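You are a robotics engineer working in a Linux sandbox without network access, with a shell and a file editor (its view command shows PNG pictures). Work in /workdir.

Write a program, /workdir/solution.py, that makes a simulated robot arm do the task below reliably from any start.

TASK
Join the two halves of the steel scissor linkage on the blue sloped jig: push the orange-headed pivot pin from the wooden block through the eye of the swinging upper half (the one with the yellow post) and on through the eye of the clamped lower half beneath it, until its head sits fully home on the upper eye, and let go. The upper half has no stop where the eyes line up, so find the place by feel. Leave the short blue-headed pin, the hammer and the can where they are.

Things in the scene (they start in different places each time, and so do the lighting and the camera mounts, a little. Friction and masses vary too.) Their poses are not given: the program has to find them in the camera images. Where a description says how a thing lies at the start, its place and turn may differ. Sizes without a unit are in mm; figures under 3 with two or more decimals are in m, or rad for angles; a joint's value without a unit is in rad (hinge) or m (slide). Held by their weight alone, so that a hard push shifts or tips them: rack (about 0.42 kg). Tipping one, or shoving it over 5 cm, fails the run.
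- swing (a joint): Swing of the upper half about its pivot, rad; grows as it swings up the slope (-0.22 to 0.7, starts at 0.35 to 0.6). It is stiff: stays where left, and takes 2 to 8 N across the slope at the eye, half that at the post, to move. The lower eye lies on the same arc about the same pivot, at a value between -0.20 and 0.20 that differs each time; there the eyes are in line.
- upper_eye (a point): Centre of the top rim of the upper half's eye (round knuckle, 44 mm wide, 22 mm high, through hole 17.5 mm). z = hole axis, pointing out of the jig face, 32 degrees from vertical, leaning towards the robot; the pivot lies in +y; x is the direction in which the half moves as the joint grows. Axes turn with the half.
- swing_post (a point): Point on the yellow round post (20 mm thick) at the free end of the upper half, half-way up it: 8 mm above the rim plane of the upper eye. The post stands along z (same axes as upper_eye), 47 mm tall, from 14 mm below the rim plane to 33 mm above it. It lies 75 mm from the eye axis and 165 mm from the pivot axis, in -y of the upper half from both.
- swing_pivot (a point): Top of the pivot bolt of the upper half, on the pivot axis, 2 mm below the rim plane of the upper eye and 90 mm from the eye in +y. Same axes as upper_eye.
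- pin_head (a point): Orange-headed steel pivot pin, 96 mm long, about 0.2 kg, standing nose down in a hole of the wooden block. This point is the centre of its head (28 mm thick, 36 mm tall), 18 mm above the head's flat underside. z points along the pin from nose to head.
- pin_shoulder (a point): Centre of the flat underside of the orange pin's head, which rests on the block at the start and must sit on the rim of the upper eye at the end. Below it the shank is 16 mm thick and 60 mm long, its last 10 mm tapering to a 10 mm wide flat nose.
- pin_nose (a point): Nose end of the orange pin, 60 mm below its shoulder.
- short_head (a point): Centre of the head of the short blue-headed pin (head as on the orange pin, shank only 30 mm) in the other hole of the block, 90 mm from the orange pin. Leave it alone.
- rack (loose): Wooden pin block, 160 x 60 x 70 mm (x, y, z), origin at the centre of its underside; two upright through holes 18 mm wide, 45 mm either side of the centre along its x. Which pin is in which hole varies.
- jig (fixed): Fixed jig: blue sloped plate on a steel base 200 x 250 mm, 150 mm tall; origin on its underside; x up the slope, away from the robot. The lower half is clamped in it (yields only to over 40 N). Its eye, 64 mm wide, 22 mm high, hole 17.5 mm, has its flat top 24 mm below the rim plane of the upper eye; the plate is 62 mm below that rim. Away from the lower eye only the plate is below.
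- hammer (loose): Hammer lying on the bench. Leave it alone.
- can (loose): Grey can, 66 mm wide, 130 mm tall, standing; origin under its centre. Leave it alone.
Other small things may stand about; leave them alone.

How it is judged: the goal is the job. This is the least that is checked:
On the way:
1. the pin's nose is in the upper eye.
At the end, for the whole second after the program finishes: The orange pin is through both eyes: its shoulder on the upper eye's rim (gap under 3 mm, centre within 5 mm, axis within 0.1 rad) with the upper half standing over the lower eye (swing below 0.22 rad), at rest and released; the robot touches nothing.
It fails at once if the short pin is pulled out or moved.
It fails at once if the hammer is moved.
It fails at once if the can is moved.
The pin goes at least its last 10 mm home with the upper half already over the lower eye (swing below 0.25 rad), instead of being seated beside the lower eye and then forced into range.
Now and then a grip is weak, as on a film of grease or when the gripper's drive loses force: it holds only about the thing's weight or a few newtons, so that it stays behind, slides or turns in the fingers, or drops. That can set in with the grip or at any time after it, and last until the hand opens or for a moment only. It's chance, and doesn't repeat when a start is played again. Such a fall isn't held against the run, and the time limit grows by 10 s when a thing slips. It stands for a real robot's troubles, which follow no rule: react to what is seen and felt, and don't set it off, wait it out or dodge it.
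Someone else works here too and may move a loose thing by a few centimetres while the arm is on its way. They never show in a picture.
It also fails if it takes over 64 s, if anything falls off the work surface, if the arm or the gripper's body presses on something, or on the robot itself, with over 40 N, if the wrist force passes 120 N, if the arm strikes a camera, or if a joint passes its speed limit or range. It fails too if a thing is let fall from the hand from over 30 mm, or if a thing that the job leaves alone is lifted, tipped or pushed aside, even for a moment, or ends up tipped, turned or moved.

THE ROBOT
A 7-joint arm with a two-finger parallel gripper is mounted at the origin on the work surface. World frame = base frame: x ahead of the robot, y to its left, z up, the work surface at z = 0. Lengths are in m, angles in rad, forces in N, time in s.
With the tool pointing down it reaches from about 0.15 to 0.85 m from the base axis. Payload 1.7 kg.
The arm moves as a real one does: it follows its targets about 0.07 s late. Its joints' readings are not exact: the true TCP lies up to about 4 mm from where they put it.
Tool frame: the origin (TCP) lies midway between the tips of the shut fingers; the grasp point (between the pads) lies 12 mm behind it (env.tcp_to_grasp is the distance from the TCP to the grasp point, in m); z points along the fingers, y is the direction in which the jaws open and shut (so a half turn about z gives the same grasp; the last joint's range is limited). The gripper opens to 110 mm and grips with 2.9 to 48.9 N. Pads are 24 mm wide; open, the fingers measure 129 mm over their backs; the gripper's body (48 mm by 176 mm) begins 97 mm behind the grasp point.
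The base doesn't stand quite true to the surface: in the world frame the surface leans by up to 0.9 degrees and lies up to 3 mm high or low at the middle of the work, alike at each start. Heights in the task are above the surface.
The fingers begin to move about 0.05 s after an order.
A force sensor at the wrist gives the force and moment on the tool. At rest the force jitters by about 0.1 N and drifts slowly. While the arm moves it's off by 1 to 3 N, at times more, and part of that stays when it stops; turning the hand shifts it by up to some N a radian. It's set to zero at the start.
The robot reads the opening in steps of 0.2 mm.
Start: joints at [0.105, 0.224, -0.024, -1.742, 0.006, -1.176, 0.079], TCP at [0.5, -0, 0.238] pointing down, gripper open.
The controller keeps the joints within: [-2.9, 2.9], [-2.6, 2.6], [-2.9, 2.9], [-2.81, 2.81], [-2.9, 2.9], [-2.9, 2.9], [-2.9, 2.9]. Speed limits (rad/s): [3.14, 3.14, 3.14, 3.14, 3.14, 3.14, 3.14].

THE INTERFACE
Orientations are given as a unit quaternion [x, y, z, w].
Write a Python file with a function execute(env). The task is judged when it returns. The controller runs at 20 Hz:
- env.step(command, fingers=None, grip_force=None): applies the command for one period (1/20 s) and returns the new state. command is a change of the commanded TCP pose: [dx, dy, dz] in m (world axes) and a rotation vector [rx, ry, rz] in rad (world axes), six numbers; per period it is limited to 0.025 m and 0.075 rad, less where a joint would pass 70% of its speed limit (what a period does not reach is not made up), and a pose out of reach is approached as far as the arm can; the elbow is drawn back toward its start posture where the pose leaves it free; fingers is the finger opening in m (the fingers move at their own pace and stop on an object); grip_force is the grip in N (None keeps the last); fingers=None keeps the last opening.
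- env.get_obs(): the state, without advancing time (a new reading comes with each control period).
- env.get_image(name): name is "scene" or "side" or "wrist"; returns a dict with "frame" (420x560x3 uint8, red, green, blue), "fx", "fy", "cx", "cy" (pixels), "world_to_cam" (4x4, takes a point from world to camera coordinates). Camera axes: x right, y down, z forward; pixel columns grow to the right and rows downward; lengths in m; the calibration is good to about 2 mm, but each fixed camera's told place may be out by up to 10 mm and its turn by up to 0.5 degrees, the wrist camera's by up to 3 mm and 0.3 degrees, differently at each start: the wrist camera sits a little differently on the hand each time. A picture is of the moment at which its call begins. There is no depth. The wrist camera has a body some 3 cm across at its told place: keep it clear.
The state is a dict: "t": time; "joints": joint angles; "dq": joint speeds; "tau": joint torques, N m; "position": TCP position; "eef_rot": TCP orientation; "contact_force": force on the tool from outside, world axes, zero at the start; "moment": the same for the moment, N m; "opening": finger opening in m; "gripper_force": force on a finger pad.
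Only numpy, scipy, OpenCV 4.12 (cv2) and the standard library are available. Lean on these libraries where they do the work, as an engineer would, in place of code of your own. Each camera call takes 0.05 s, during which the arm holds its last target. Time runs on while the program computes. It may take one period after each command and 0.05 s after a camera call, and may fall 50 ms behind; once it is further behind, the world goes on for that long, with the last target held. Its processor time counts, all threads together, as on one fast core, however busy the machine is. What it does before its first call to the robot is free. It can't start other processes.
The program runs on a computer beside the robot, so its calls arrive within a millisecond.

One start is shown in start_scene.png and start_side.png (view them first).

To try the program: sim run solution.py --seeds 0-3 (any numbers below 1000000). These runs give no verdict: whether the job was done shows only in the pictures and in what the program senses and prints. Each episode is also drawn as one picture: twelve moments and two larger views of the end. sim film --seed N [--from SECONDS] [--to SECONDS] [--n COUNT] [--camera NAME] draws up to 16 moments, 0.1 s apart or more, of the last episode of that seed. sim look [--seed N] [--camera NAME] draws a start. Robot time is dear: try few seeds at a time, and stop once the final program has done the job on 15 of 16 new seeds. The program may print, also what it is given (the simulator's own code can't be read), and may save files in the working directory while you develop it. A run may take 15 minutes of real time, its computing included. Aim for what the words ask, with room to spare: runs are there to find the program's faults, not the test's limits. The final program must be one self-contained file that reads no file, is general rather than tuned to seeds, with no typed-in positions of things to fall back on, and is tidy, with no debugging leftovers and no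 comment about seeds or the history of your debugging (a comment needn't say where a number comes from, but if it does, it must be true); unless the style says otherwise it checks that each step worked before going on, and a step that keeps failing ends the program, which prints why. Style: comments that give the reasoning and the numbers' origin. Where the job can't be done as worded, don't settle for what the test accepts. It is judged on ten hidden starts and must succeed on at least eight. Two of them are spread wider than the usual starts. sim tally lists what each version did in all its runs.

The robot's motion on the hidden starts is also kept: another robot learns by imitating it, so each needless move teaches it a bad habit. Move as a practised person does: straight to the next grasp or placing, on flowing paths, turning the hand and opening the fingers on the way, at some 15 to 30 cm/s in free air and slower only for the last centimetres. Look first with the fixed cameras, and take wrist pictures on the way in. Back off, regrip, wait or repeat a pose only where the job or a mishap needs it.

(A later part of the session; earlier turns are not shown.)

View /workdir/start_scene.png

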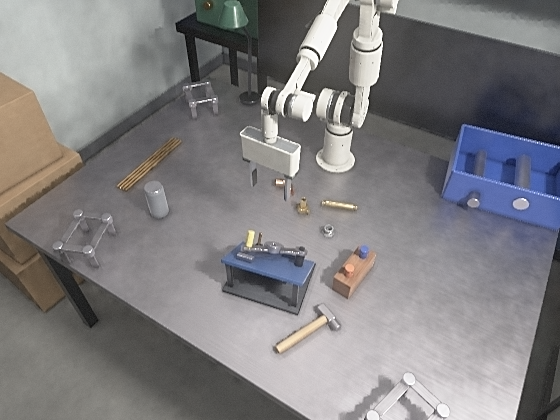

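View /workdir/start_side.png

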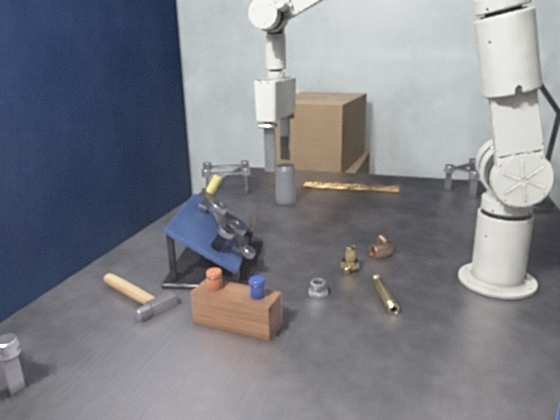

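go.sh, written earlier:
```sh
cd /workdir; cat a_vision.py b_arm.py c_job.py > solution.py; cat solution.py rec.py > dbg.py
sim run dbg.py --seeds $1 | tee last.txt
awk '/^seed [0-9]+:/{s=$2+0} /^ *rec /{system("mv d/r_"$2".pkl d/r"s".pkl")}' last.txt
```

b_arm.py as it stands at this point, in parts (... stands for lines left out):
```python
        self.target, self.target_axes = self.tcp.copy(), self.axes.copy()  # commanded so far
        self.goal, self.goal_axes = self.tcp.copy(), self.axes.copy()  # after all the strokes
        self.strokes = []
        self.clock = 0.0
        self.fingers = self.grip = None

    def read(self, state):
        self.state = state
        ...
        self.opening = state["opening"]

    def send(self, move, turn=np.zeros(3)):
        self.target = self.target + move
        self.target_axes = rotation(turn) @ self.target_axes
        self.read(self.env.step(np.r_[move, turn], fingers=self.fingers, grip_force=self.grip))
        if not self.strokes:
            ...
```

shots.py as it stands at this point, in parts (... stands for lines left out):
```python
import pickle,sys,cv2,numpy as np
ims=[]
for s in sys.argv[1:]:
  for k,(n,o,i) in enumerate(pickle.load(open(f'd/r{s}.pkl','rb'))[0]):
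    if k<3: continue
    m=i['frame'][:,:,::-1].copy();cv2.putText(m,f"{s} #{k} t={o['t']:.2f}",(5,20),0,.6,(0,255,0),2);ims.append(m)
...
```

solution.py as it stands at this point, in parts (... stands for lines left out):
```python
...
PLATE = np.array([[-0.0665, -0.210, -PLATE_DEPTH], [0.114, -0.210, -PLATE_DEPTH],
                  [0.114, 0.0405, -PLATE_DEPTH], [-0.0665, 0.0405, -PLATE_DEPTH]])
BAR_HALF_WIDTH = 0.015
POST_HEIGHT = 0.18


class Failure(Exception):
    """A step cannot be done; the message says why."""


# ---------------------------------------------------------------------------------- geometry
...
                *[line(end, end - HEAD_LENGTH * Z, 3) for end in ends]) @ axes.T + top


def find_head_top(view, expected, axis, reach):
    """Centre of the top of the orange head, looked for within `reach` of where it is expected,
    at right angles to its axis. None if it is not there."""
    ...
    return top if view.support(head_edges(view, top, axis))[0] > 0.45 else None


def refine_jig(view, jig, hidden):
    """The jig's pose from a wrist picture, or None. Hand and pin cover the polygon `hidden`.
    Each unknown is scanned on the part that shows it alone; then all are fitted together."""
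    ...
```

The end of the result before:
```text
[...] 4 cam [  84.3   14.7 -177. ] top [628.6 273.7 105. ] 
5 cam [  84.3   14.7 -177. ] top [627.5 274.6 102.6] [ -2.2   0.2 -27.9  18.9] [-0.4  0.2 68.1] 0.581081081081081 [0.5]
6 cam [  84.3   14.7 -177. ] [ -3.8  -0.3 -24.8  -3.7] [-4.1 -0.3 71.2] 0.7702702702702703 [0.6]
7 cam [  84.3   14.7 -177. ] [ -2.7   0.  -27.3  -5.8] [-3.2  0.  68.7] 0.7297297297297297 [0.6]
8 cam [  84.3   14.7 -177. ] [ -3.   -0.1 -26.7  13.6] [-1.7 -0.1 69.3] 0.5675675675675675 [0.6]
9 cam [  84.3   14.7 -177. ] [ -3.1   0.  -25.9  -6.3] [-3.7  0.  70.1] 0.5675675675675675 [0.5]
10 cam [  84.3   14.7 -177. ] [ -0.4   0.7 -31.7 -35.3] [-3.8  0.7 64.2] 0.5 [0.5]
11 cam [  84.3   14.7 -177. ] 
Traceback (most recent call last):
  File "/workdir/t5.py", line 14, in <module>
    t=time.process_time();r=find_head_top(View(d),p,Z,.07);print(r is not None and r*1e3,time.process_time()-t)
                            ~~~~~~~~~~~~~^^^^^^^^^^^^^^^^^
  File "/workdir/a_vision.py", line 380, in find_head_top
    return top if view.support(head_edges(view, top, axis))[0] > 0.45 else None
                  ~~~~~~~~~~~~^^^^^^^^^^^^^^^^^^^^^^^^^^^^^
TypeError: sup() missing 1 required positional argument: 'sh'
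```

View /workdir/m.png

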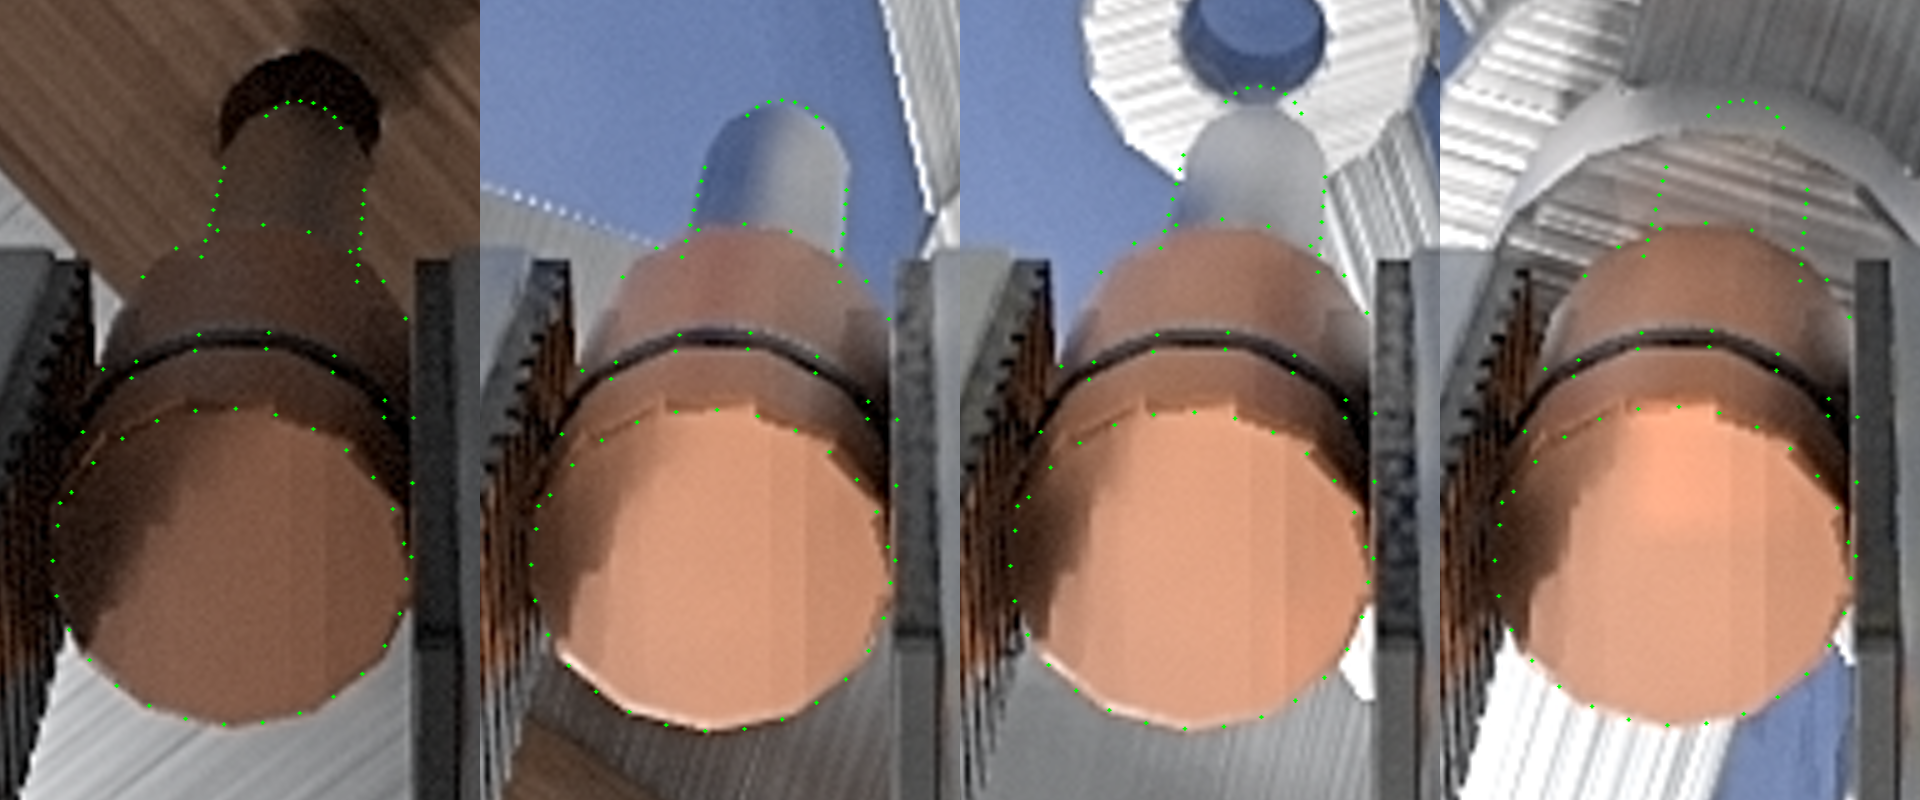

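```bash
cd /workdir; python3 - <<'E'
s=open('a_vision.py').read()
a=s.index('def find_head_top');b=s.index('def refine_jig')
s=s[:a]+'''def best_head(view, expected, axis, shifts, edges=head_edges):
    """(support, top) of the likeliest place of the orange head among expected + shifts."""
    # In glare the top is no more orange than the wood, so colour only rules places out.
    inside = circle(-0.004 * Z, 0.009, 5)[0] @ frame(axis, view.origin - expected).T + expected
    warmth = sample(view.colour("warm"), view.project(inside + shifts[:, None])).min(1)
    shifts = shifts[warmth > 0.04]
    if not len(shifts):
        return 0.0, expected
    support = view.support(edges(view, expected, axis), shifts)
    return support.max(), expected + shifts[support.argmax()]


def find_head_top(view, expected, axis, shifts):
    """Centre of the top of the orange head, at about expected + one of the shifts, or None."""
    support, start = best_head(view, expected, axis, shifts)
    view.tick()
    if support == 0:
        return None
    top = view.fit(lambda v: head_edges(view, v, axis), start, [0.004] * 3, (3, 2))[0]
    return top if view.support(head_edges(view, top, axis))[0] > SEEN else None


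def find_hold(view, tcp, axes, hold):
    """The pin's place in the fingers, looked for about the last one known, or None."""
    def edges(values):
        trial = Hold(values)
        return pin_edges(view, tcp + axes @ trial.top, -axes @ trial.ahead)

    def search(tilt, sideways):
        shifts = grid(np.arange(-sideways, sideways, 0.001), [0], np.arange(-0.026, 0.026, 0.001))
        support, top = best_head(view, tcp + axes @ hold.top, -axes @ Hold([0, 0, 0, tilt]).ahead,
                                 shifts @ axes.T, pin_edges)
        return support, np.r_[(top - tcp) @ axes, tilt]

    support, start = search(hold.tilt, 0.005)
    view.tick()
    if support < SEEN:  # sliding alone does not explain the picture, so it may have turned too
        support, start = max((search(hold.tilt + turn, 0.012) for turn in np.linspace(-0.6, 0.6, 25)),
                             key=lambda trial: trial[0])
    values = view.fit(edges, start, [0.003, 0.0005, 0.003, 0.02], (4, 2))[0]
    return Hold(values) if support > 0 and view.support(edges(values))[0] > SEEN else None


def find_pin_in_eye(view, jig):
    """The present swing, and how deep the nose is below the rim (None if no pin is in the eye)."""
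    swing = max(np.arange(-0.24, 0.72, 0.005),
                key=lambda angle: view.support(jig.place(Jig.BAR, angle))[0])
    view.tick()
    # A pin that is only part of the way in leans down the slope by the play in the hole.
    shifts = grid(np.arange(-0.011, 0.004, 0.001), np.arange(-0.003, 0.0031, 0.001),
                  -np.arange(0.010, 0.064, 0.001)) @ jig.axes.T
    top = find_head_top(view, jig.eye(swing) + PIN_LENGTH * jig.normal, jig.normal, shifts)
    return swing, None if top is None else PIN_LENGTH - (top - jig.pivot) @ jig.normal


'''+s[b:]
s=s.replace('''POST_HEIGHT = 0.18
''','''POST_HEIGHT = 0.18

# Edge support (see View.support) from which the pin counts as seen. In wrist pictures it scores
# about 0.6; wood grain and the block's corners score up to about 0.4.
SEEN = 0.45
''')
open('a_vision.py','w').write(s)
s=open('b_arm.py').read()
a=s.index('    def run(')
s=s[:a]+'''    def run(self, leave=0.0, check=lambda: None):
        """Follow the strokes until `leave` seconds of them remain, calling `check` each period."""
        while self.time_left() > leave:
            self.tick()
            check()

    def wait(self, seconds):
        for _ in range(round(seconds / PERIOD)):
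            self.tick()

    def brake(self):
        """Give up the strokes and coast to a stop."""
        self.halt()
        while norm(self.move) > 0.002:
            self.send(0.6 * self.move)

    def relax(self):
        """Give up the strokes and pull the target back to where the hand has really got to."""
        self.halt()
        self.send(capped(self.tcp - self.target, 0.024))
'''
s=s.replace("        self.target = self.target + move\n","        self.move, self.target = move, self.target + move\n").replace("        self.clock = 0.0\n","        self.clock = 0.0\n        self.move = np.zeros(3)  # the last period's\n")
open('b_arm.py','w').write(s)
E
cat > c_job.py <<'E'


# ---------------------------------------------------------------------------------- the job

OPEN = 0.056  # 14 mm to spare on either side of the head, and well short of the blue head
GRIP = 45.0  # steel pin, long lever: nearly all the gripper has
GRIP_DEPTH = 0.028  # of the head's 36 mm; the fingertips stay 8 mm off the block and the rim
PIN_WEIGHT = 2.0
DRIFT_DEPTH = 0.017  # nose depth for swinging: the taper is inside the eye, 7 mm above the lower one
HOME_TOLERANCE = 0.004  # error of the nose's depth as worked out from two picture measurements

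# Measured on the seated pin, the arm is about 30 N/mm stiff. With its lag, a force loop stays calm
# if it takes back no more than half of an excess force per period. Sideways the pin is softer.
AXIAL_GIVE, SIDE_GIVE = 0.015e-3, 0.06e-3  # m per N and period
SENSOR_SLACK = 1.5  # readings below this may be the sensor's own error
PUSH = 16.0  # twice what the taper needs to wedge the stiffest upper half into line


class Setback(Exception):
    """Something went wrong that a fresh grip may put right."""


def side_yield(load):
    """The step that gives way to a sideways load."""
    return capped((load - capped(load, SENSOR_SLACK)) * SIDE_GIVE, 0.0005)


def feed_speed(depth):
    """Speed of the pin by its nose's depth: slow wherever it can strike steel (the rim at 0, the
    lower eye at 24 mm, home at 60 mm), since a hard stop gives some 2 N per mm/s."""
    return 1e-3 * np.interp(depth * 1e3, [-12, -3, 2, 7, 14, 21, 26, 33, 48, 56],
                            [45, 14, 14, 30, 30, 13, 13, 40, 40, 7])


class Job:
    def __init__(self, env):
        self.env, self.arm = env, Arm(env)
        self.camera_shift = np.zeros(3)
        self.head = self.blue = self.jig = self.hold = None
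        self.jig_refined = self.in_eye = False
        self.rest = np.zeros(3)  # the force reading with nothing touched

    # ---- sensing

    def fixed_views(self):
        return [View(self.env.get_image(name)) for name in ("scene", "side")]

    def look(self):
        """A wrist picture, with the hand's position and axes at that moment."""
        arm = self.arm
        arm.read(self.env.get_obs())
        view = View(self.env.get_image("wrist"), arm.axes @ self.camera_shift, arm.tick)
        return view, arm.tcp, arm.axes

    def load(self):
        return self.arm.force - self.rest

    def depth(self):
        """How far below the upper eye's rim the nose has been sent."""
        nose = self.arm.target + self.arm.target_axes @ self.hold.nose
        return (self.jig.pivot - nose) @ self.jig.normal

    def holding(self):
        return self.arm.opening > 2 * HEAD_RADIUS - 0.004

    def firm(self):
        return (self.holding() and self.arm.opening < 2 * HEAD_RADIUS + 0.002
                and self.arm.state["gripper_force"] > GRIP / 2)

    def check_holding(self):
        if not self.holding():
            self.arm.brake()
            raise Setback("the pin slipped out of the fingers")

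    def check_firm(self):
        if not self.firm():
            raise Setback("the grip on the pin is not firm")

    def check_free(self):
        if norm(self.load()) > 8:
            self.arm.relax()
            raise Setback("the fingers met something on their way")

    # ---- moves by feel

    def push(self, ahead, depth, end, speed, stop_expected=np.inf):
        """Feed along `ahead` until depth() reaches `end`, giving way sideways so that the taper
        centres the pin. False if it is stopped first. Short of `stop_expected`, a stop has to
        last, because rubbing eases once the hand has given way."""
        arm, pressed = self.arm, []
        for _ in range(round(10 / PERIOD)):
            if depth() >= end - 1e-4:
                return True
            load = self.load()
            thrust = -load @ ahead
            pressed = pressed + [arm.tcp @ ahead] if thrust > 0.55 * PUSH else []
            periods = 3 if depth() > stop_expected else 10
            if len(pressed) >= periods and pressed[-1] - pressed[-periods] < 0.0002:
                return False
            if thrust > PUSH:
                step = (PUSH - thrust) * AXIAL_GIVE
            else:
                step = PERIOD * (0.005 if pressed else speed(depth())) * min(1, 2 - 2 * thrust / PUSH)
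            arm.send(min(step, end - depth()) * ahead + side_yield(across(load, ahead)))
            self.check_holding()
        return False

    def feel_for_hole(self, path):
        """Slide the nose along `path` (offsets) while it leans on a flat face, until it sinks."""
        arm, normal = self.arm, self.jig.normal
        steps, level = list(np.diff(path, axis=0)), arm.tcp @ normal
        while steps:
            if level - arm.tcp @ normal > 0.0012:
                return True
            # Lean with 5 N, and slide only in contact so that the nose cannot skip the hole.
            thrust = self.load() @ normal
            if thrust > 2.5:
                arm.send(steps.pop(0) + (thrust - 5) * AXIAL_GIVE * normal)
            else:
                arm.send(-0.00012 * normal)
            self.check_firm()
        return False

    # ---- taking and leaving the pin

    def close(self, hold):
        """Close on the head as the last stroke ends; the fingers need 0.25 s to reach it."""
        arm = self.arm
        arm.run(0.1, self.check_free)
        arm.fingers, arm.grip, self.hold = 0.0, GRIP, hold
        for _ in range(round(0.8 / PERIOD)):
            arm.tick()
            if self.firm():
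                break
        arm.tick()
        self.check_firm()

    def release(self):
        self.arm.fingers = OPEN
        self.arm.wait(0.2)

    def hand_axes(self, tilt=0.0):
        """The hand's axes at the jig. The jaws close along the swing (taken half-way), so that
        the pads' faces carry the swinging force, not their friction; the camera looks on from the
        post's side, with both eyes in view."""
        return frame(-self.jig.normal, -self.jig.swung(0.25)[:, 1]) @ rotation(-tilt * Y)

    def head_for_block(self):
        # The head is round, so any turn of the hand will do: make half of the jig's turn now.
        turn = unit(across(self.hand_axes()[:, 0], Z)) + X
        self.arm.stroke(self.head + 0.045 * Z, frame(-Z, turn))
        self.arm.fingers = OPEN

    def take_from_block(self):
        """Sink over the head, and go down around it only once a picture from just above agrees
        with the one before, because the block may be moved while the hand is on its way."""
        arm = self.arm
        arm.run(0.3)
        shifts = grid(*[np.arange(-0.055, 0.055, 0.0012)] * 2, [0])
        for look in range(6):
            top = find_head_top(self.look()[0], self.head, Z, shifts)
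            print('DBG top',top is not None and top*1e3)
            if top is None:  # a finger may hide it; the fixed cameras look in from the side
                self.head, self.blue = find_heads(self.fixed_views()) or (self.head, self.blue)
                arm.stroke(self.head + 0.035 * Z)
                arm.run()
                continue
            error, self.head = norm((top - self.head)[:2]), top
            arm.stroke(np.r_[top[:2], arm.goal[2]], seconds=0.25 + 8 * error)
            if look > 0 and error < 0.006:
                break
            arm.stroke(top + 0.012 * Z, seconds=0.55)
            arm.run(0.2)
        else:
            raise Setback("the wrist camera does not find the orange head in the block")
        self.rest = arm.force
        arm.stroke(top - GRIP_DEPTH * Z, seconds=0.65)
        self.close(Hold([0, 0, -GRIP_DEPTH, 0]))

        # Straight up until the nose is out; a picture on the way shows whether the pin follows.
        grasp = arm.goal
        arm.stroke(grasp + 0.14 * Z, seconds=1.1)
        arm.run(0.68, self.check_holding)
        self.hold = find_hold(*self.look(), self.hold) or self.hold
        print('DBG lift hold',self.hold.values*1e3)
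        self.check_holding()
        slid = self.hold.top[2] + GRIP_DEPTH
        if slid > 0.008 or not self.firm():
            arm.brake()
            arm.stroke(grasp + (max(slid, 0) + 0.008) * Z, seconds=0.8)
            arm.run(check=lambda: (self.check_holding(), self.check_free()))
            raise Setback("the pin slid in the fingers, so it was put back")

    def take_in_eye(self):
        """Grip the pin afresh where it stands in the upper eye."""
        arm, jig = self.arm, self.jig
        self.rest = arm.force
        arm.stroke(jig.eye() + (PIN_LENGTH - self.loose_depth - GRIP_DEPTH) * jig.normal,
                   self.hand_axes(), seconds=0.7)
        self.close(Hold([0, 0, -GRIP_DEPTH, 0]))
        self.rest = self.rest - PIN_WEIGHT * Z
        if self.loose_depth < LOWER_DEPTH + 0.006 or abs(jig.swing - jig.lower) > 0.1:
            # It stands on or beside the lower eye, not in it: draw it clear for swinging.
            arm.stroke(arm.goal + max(self.depth() - DRIFT_DEPTH, 0) * jig.normal, seconds=0.8)
            arm.run(check=self.check_holding)
            self.swing_over()

    # ---- the work at the jig

    def see_jig(self, view, tcp, axes):
        fingers = grid([-0.014, 0.014], [-0.026, 0.026], [0.002, -0.09])
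        covered = np.vstack([fingers, self.hold.nose + grid(*[[-0.008, 0.008]] * 2, [0])])
        hidden = cv2.convexHull(view.project(covered @ axes.T + tcp).astype(np.float32))
        jig = refine_jig(view, self.jig, hidden)
        print('DBG jig',jig and (jig.values*1e3,jig.eye()*1e3))
        if jig is not None:
            self.jig, self.jig_refined = jig, True

    def aim(self, height, seconds):
        """A stroke that brings the nose onto the eye's axis, `height` above the rim."""
        axes = self.hand_axes(self.hold.tilt)
        nose = self.jig.eye() + height * self.jig.normal
        self.arm.stroke(nose - axes @ self.hold.nose, axes, seconds)

    def carry(self):
        """Carry the pin to the upper eye. Each picture on the way in shows nose and eye together,
        so what is left of the camera's and the arm's errors cancels between them."""
        arm = self.arm
        self.aim(0.048, 1.2)
        arm.run(0.35, self.check_holding)
        for look in range(4):
            picture = self.look()
            seen = find_hold(*picture, self.hold) or self.hold
            print('DBG hold',seen.values*1e3,seen.nose*1e3,seen is self.hold)
            # Readings that agree are averaged; one that does not shows that the pin has moved.
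            steady = norm(seen.nose - self.hold.nose) < 0.004
            self.hold = Hold((seen.values + self.hold.values) / 2) if steady else seen
            if look == 0:
                self.aim(0.030, 0.7)  # keep sinking while the picture is worked on
            self.see_jig(*picture)
            self.check_holding()
            if look > 0 and self.jig_refined and (steady or look == 3):
                return
            self.aim(0.020, 0.6)
            arm.run(0.35, self.check_holding)
        raise Failure("the wrist camera does not find the upper eye")

    def enter_upper_eye(self):
        arm, jig = self.arm, self.jig
        self.aim(0.007, 0.4)
        arm.run(check=self.check_holding)
        self.rest = arm.force
        if not self.push(-jig.normal, self.depth, 0.006, feed_speed, -HOME_TOLERANCE):
            # On the rim. Turns 4 mm apart cannot miss a hole that forgives 3.75 mm.
            print("The nose met the upper eye's rim; feeling for the hole.")
            angle = 5 * np.pi * np.sqrt(np.linspace(0, 1, 140))[:, None]
            spiral = 0.004 * angle / (2 * np.pi) * (np.cos(angle) * X + np.sin(angle) * Y)
            if not self.feel_for_hole(spiral @ jig.axes.T):
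                raise Failure("the nose does not find the upper eye's hole")
        self.in_eye = True
        if not self.push(-jig.normal, self.depth, DRIFT_DEPTH, feed_speed):
            raise Setback("the pin sticks in the upper eye")

    def swing_over(self):
        """Lead the upper half along its arc to where the lower eye was seen, giving way radially."""
        arm, jig = self.arm, self.jig
        start, sweep = jig.swing, jig.lower - jig.swing
        periods = round((0.4 + abs(sweep) * EYE_ARM / 0.05) / PERIOD)
        for i in range(periods):
            self.check_firm()
            if norm(self.load()) > 20:  # swinging takes 8 N at most; the clamp yields at 40 N
                arm.relax()
                raise Setback("the upper half will not swing")
            swing = start + sweep * ease((i + 1) / periods)
            radial = jig.swung(swing)[:, 1]
            arm.send(jig.eye(swing) - jig.eye() + side_yield((self.load() @ radial) * radial))
            jig.swing = swing

    def push_home(self):
        """Press on. The taper feels the lower hole and draws hand and upper half into line; if
        the nose lands on the flat instead, it is slid along the arc until it drops."""
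        jig = self.jig

        def stop_depth():
            self.push(-jig.normal, self.depth, SHANK_LENGTH + 0.006, feed_speed,
                      SHANK_LENGTH - HOME_TOLERANCE)
            return self.depth()

        depth = stop_depth()
        if abs(depth - LOWER_DEPTH) < 0.005:
            print("The nose met the lower eye's top; feeling for the hole.")
            # 0.15 rad each way (14 mm) keeps the nose on that 64 mm wide top.
            turns = np.r_[np.arange(0, -0.15, -0.006), np.arange(-0.15, 0.15, 0.006)]
            arc = np.array([jig.eye(s) for s in jig.swing + turns if s > -0.22])
            if not self.feel_for_hole(arc):
                raise Setback("the nose does not find the lower eye's hole")
            depth = stop_depth()
        print('DBG stop',depth*1e3,self.load()@jig.axes)
        if abs(depth - SHANK_LENGTH) > HOME_TOLERANCE:
            raise Setback(f"no solid stop at home (the hand went in {depth * 1e3:.0f} mm)")

    def let_go(self):
        """Open, back out along the pin, and check on the way out that it has stayed home."""
        arm, jig = self.arm, self.jig
        self.release()
        arm.stroke(arm.goal + 0.065 * jig.normal, seconds=0.65)
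        arm.run(0.2)
        swing, depth = find_pin_in_eye(self.look()[0], jig)
        arm.run()
        print('DBG end',swing,jig.lower,depth)
        if depth is None or depth < SHANK_LENGTH - 0.006 or abs(swing - jig.lower) > 0.2:
            raise Setback("the pin is not seen at home after letting go")

    # ---- the whole

    def survey(self):
        for _ in range(3):
            views = self.fixed_views()
            heads, self.jig = find_heads(views), find_jig(views)
            if heads and self.jig:
                break
        else:
            raise Failure("the fixed cameras do not find the " + ("jig" if heads else "two pins"))
        self.head, self.blue = heads
        picture, opening = self.look(), self.arm.opening
        self.head_for_block()
        self.camera_shift = find_camera_shift(*picture, opening)
        print('DBG survey',self.head*1e3,self.jig.values*1e3,self.camera_shift*1e3)

    def from_block(self):
        self.take_from_block()
        self.carry()
        self.enter_upper_eye()
        self.swing_over()

    def recover(self):
        """Let go, find the pin again, and return the step that goes on from there."""
        arm, jig = self.arm, self.jig
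        arm.halt()
        if self.in_eye and self.holding():  # rest it on the lower eye, or leave it little to fall
            self.push(-jig.normal, self.depth, 0.045, feed_speed, LOWER_DEPTH - HOME_TOLERANCE)
        self.release()
        arm.wait(0.3)
        if self.jig_refined:
            swing, self.loose_depth = find_pin_in_eye(self.look()[0], jig)
            self.in_eye = self.loose_depth is not None
            if self.in_eye:
                jig.swing = swing
                return self.take_in_eye
        arm.stroke(np.r_[arm.goal[:2], max(arm.goal[2], self.head[2] + 0.03)])
        arm.run()
        heads = find_heads(self.fixed_views())
        if heads:
            self.head, self.blue = heads
            self.head_for_block()
            return self.from_block
        raise Failure("the pin is lost")

    def run(self):
        self.survey()
        line_up = self.from_block
        for _ in range(5):
            try:
                line_up()
                self.push_home()
                self.let_go()
                return
            except Setback as setback:
                print(f"Setback at {self.arm.state['t']:.1f} s: {setback}.")
                line_up = self.recover()
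        raise Failure("too many setbacks")


def execute(env):
    np.set_printoptions(precision=1,suppress=True,linewidth=170) # DBG
    try:
        Job(env).run()
        print("The pin is home through both eyes.")
    except Failure as failure:
        print(f"Stopped: {failure}.")
E
sh go.sh 0-3
```

```text
seed 0: ran (14.05 s)
  peaks (forces smoothed over 0.04 s; joint_speed as a share of its limit): {'wrist_N': 18.2, 'joint_speed': 0.32}
  printed:
    DBG survey [626.5 278.9 106. ] [498.8  48.  129.2 -55.    0.    0.  540.    0. ] [ 2.1 -1.4  2.2]
    DBG top [628.5 275.  102.3]
    DBG top [628.3 274.2 103.8]
    DBG lift hold [ -1.8  -0.3 -24.8 -17.4]
    DBG hold [ -1.5  -0.  -26.1  -5.4] [-2.  -0.  69.9] False
    DBG jig (array([ 505. ,   42.4,  131.7, -105.5,    5.8,   -2.5,  588.2,   -7.5]), array([539.2, -36.7, 157.8]))
    DBG hold [ -1.7  -0.3 -25.6  -8.8] [-2.6 -0.3 70.4] False
    DBG jig (array([ 505.6,   42.6,  132.2, -105.9,    6.6,    2.9,  584.3,  -11.6]), array([539.7, -36.6, 157.9]))
    DBG stop 59.945464640870895 [-1.6  1.7 18.5]
    DBG end -0.004999999999999782 -0.011629468796818226 0.05979145626614725
    The pin is home through both eyes.
    rec 4452
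seed 1: ran (13.2 s)
  peaks (forces smoothed over 0.04 s; joint_speed as a share of its limit): {'wrist_N': 16.41, 'joint_speed': 0.38}
  printed:
    DBG survey [400.3 188.  106. ] [501.1 -66.3 124.7 375.    0.    0.  430.    0. ] [1.7 1.5 1.6]
    DBG top [394.9 188.2 106.6]
    DBG top [395.  187.6 105. ]
    DBG lift hold [ -0.8  -0.1 -27.7   6.1]
    DBG hold [ -1.7  -0.4 -25.8 -11.6] [-2.8 -0.4 70.2] False
    DBG jig (array([507.5, -60.8, 130.3, 264.8,  14.6,  10.6, 471.5, 175.2]), array([ 562.2, -129.4,  150.3]))
    DBG hold [ -1.7  -0.6 -25.9 -10.7] [-2.7 -0.6 70.1] False
    DBG jig (array([507.7, -60.3, 130.7, 264.3,  12.9,  11.1, 471.7, 177.8]), array([ 562.3, -128.9,  150.9]))
    DBG stop 60.60146390925595 [-0.5  3.6 17.3]
    DBG end 0.1900000000000004 0.17779222470683634 0.058598133395041815
    The pin is home through both eyes.
    rec 98141
seed 2: ran (13.95 s)
  peaks (forces smoothed over 0.04 s; joint_speed as a share of its limit): {'wrist_N': 17.07, 'joint_speed': 0.33}
  printed:
    DBG survey [614.3 321.3 106. ] [ 571.3   97.4  138.9 -245.     0.     0.   410.     0. ] [ 2.8 -0.9  0.3]
    DBG top [601.2 312.3 109.6]
    DBG top [600.8 312.9 107.6]
    DBG lift hold [ -2.6  -0.1 -22.6 -24.8]
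    DBG hold [ -3.   -0.1 -22.5  -4.4] [-3.4 -0.1 73.5] False
    DBG jig (array([ 565.3,   75.8,  131.6, -249.4,    3.6,    1.8,  403.1, -159.8]), array([573.9, -11.8, 150. ]))
    DBG hold [ -2.6  -0.1 -23.5 -10.6] [-3.7 -0.1 72.5] False
    DBG jig (array([ 566.2,   76.8,  131.5, -249. ,    6.5,    5.2,  402.2, -160.4]), array([574.8, -11. , 149.6]))
    DBG stop 59.31153790154209 [-2.6 -0.  17.5]
    DBG end -0.15999999999999992 -0.1603880463162656 0.05635389707116593
    The pin is home through both eyes.
    rec 98049
seed 3: ran (14.65 s)
  peaks (forces smoothed over 0.04 s; joint_speed as a share of its limit): {'wrist_N': 17.43, 'joint_speed': 0.36}
  printed:
    DBG survey [404.2 322.8 106. ] [543.1   6.5 140.8  40.    0.    0.  370.    0. ] [ 0.3 -0.5  2.5]
    DBG top [401.8 330.7 105.5]
    DBG top [401.9 331.2 104.1]
    DBG lift hold [ -0.3  -0.1 -28.2 -28.3]
    DBG hold [  0.2  -0.  -28.8 -16.2] [-1.3 -0.  67.2] False
    DBG jig (array([533.7,   1.6, 130.4,  40.3,   6.3,   3.1, 422.7, -80.6]), array([568.4, -79.3, 149.4]))
    DBG hold [ -0.2   0.  -28.3 -10.1] [-1.2  0.  67.7] False
    DBG jig (array([533.5,   1.8, 131.6,  41.7,   9.2,   6.2, 420.8, -80.7]), array([568.2, -79.1, 150.2]))
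    DBG stop 60.98739529423209 [-0.8  2.  18.6]
    DBG end -0.06999999999999984 -0.08070270496160716 0.05581706001366803
    The pin is home through both eyes.
    rec 69481
seed 0 drawn, picture: /workdir/pics/film_19_0.png
seed 1 drawn, picture: /workdir/pics/film_19_1.png
seed 2 drawn, picture: /workdir/pics/film_19_2.png
seed 3 drawn, picture: /workdir/pics/film_19_3.png
4 run
```

View /workdir/pics/film_19_2.png

```bash
cd /workdir; cat > plot.py <<'E'
import pickle,sys,cv2,numpy as np
rows=[]
for s in sys.argv[1:]:
    S,L=pickle.load(open(f'd/r{s}.pkl','rb'));t=np.array([o['t'] for c,f,o in L]);P=np.array([o['position'] for c,f,o in L])
    im=np.full((340,1800,3),255,np.uint8);k=1780/max(15,t[-1])
    for x in range(int(t[-1])+1):cv2.line(im,(int(x*k),0),(int(x*k),330),(220,)*3);cv2.putText(im,str(x),(int(x*k),12),0,.4,0)
    for y in(30,130,230,330):cv2.line(im,(0,y),(1800,y),(200,)*3)
    def pl(y,c):cv2.polylines(im,[np.c_[t*k,330-y].astype(np.int32)],False,c,1,cv2.LINE_AA)
    pl(np.r_[0,np.linalg.norm(np.diff(P,axis=0),axis=1)/np.diff(t)]*1e3,(255,0,0));pl(P[:,2]*1e3,(0,0,0))
    pl(np.array([np.linalg.norm(o['contact_force']) for c,f,o in L])*10,(0,0,255));pl(np.array([o['opening'] for c,f,o in L])*2e3,(0,160,0));pl(np.array([o['gripper_force'] for c,f,o in L])*2,(200,0,200))
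    for n,o,i in S:cv2.circle(im,(int(o['t']*k),335),3,(0,120,255),-1)
    cv2.putText(im,s,(1700,50),0,1,0);rows.append(im)
cv2.imwrite('m2.png',np.vstack(rows))
E
python3 plot.py 0 1 2 3; python3 shots.py 2 3
```

View /workdir/m2.png

View /workdir/m.png

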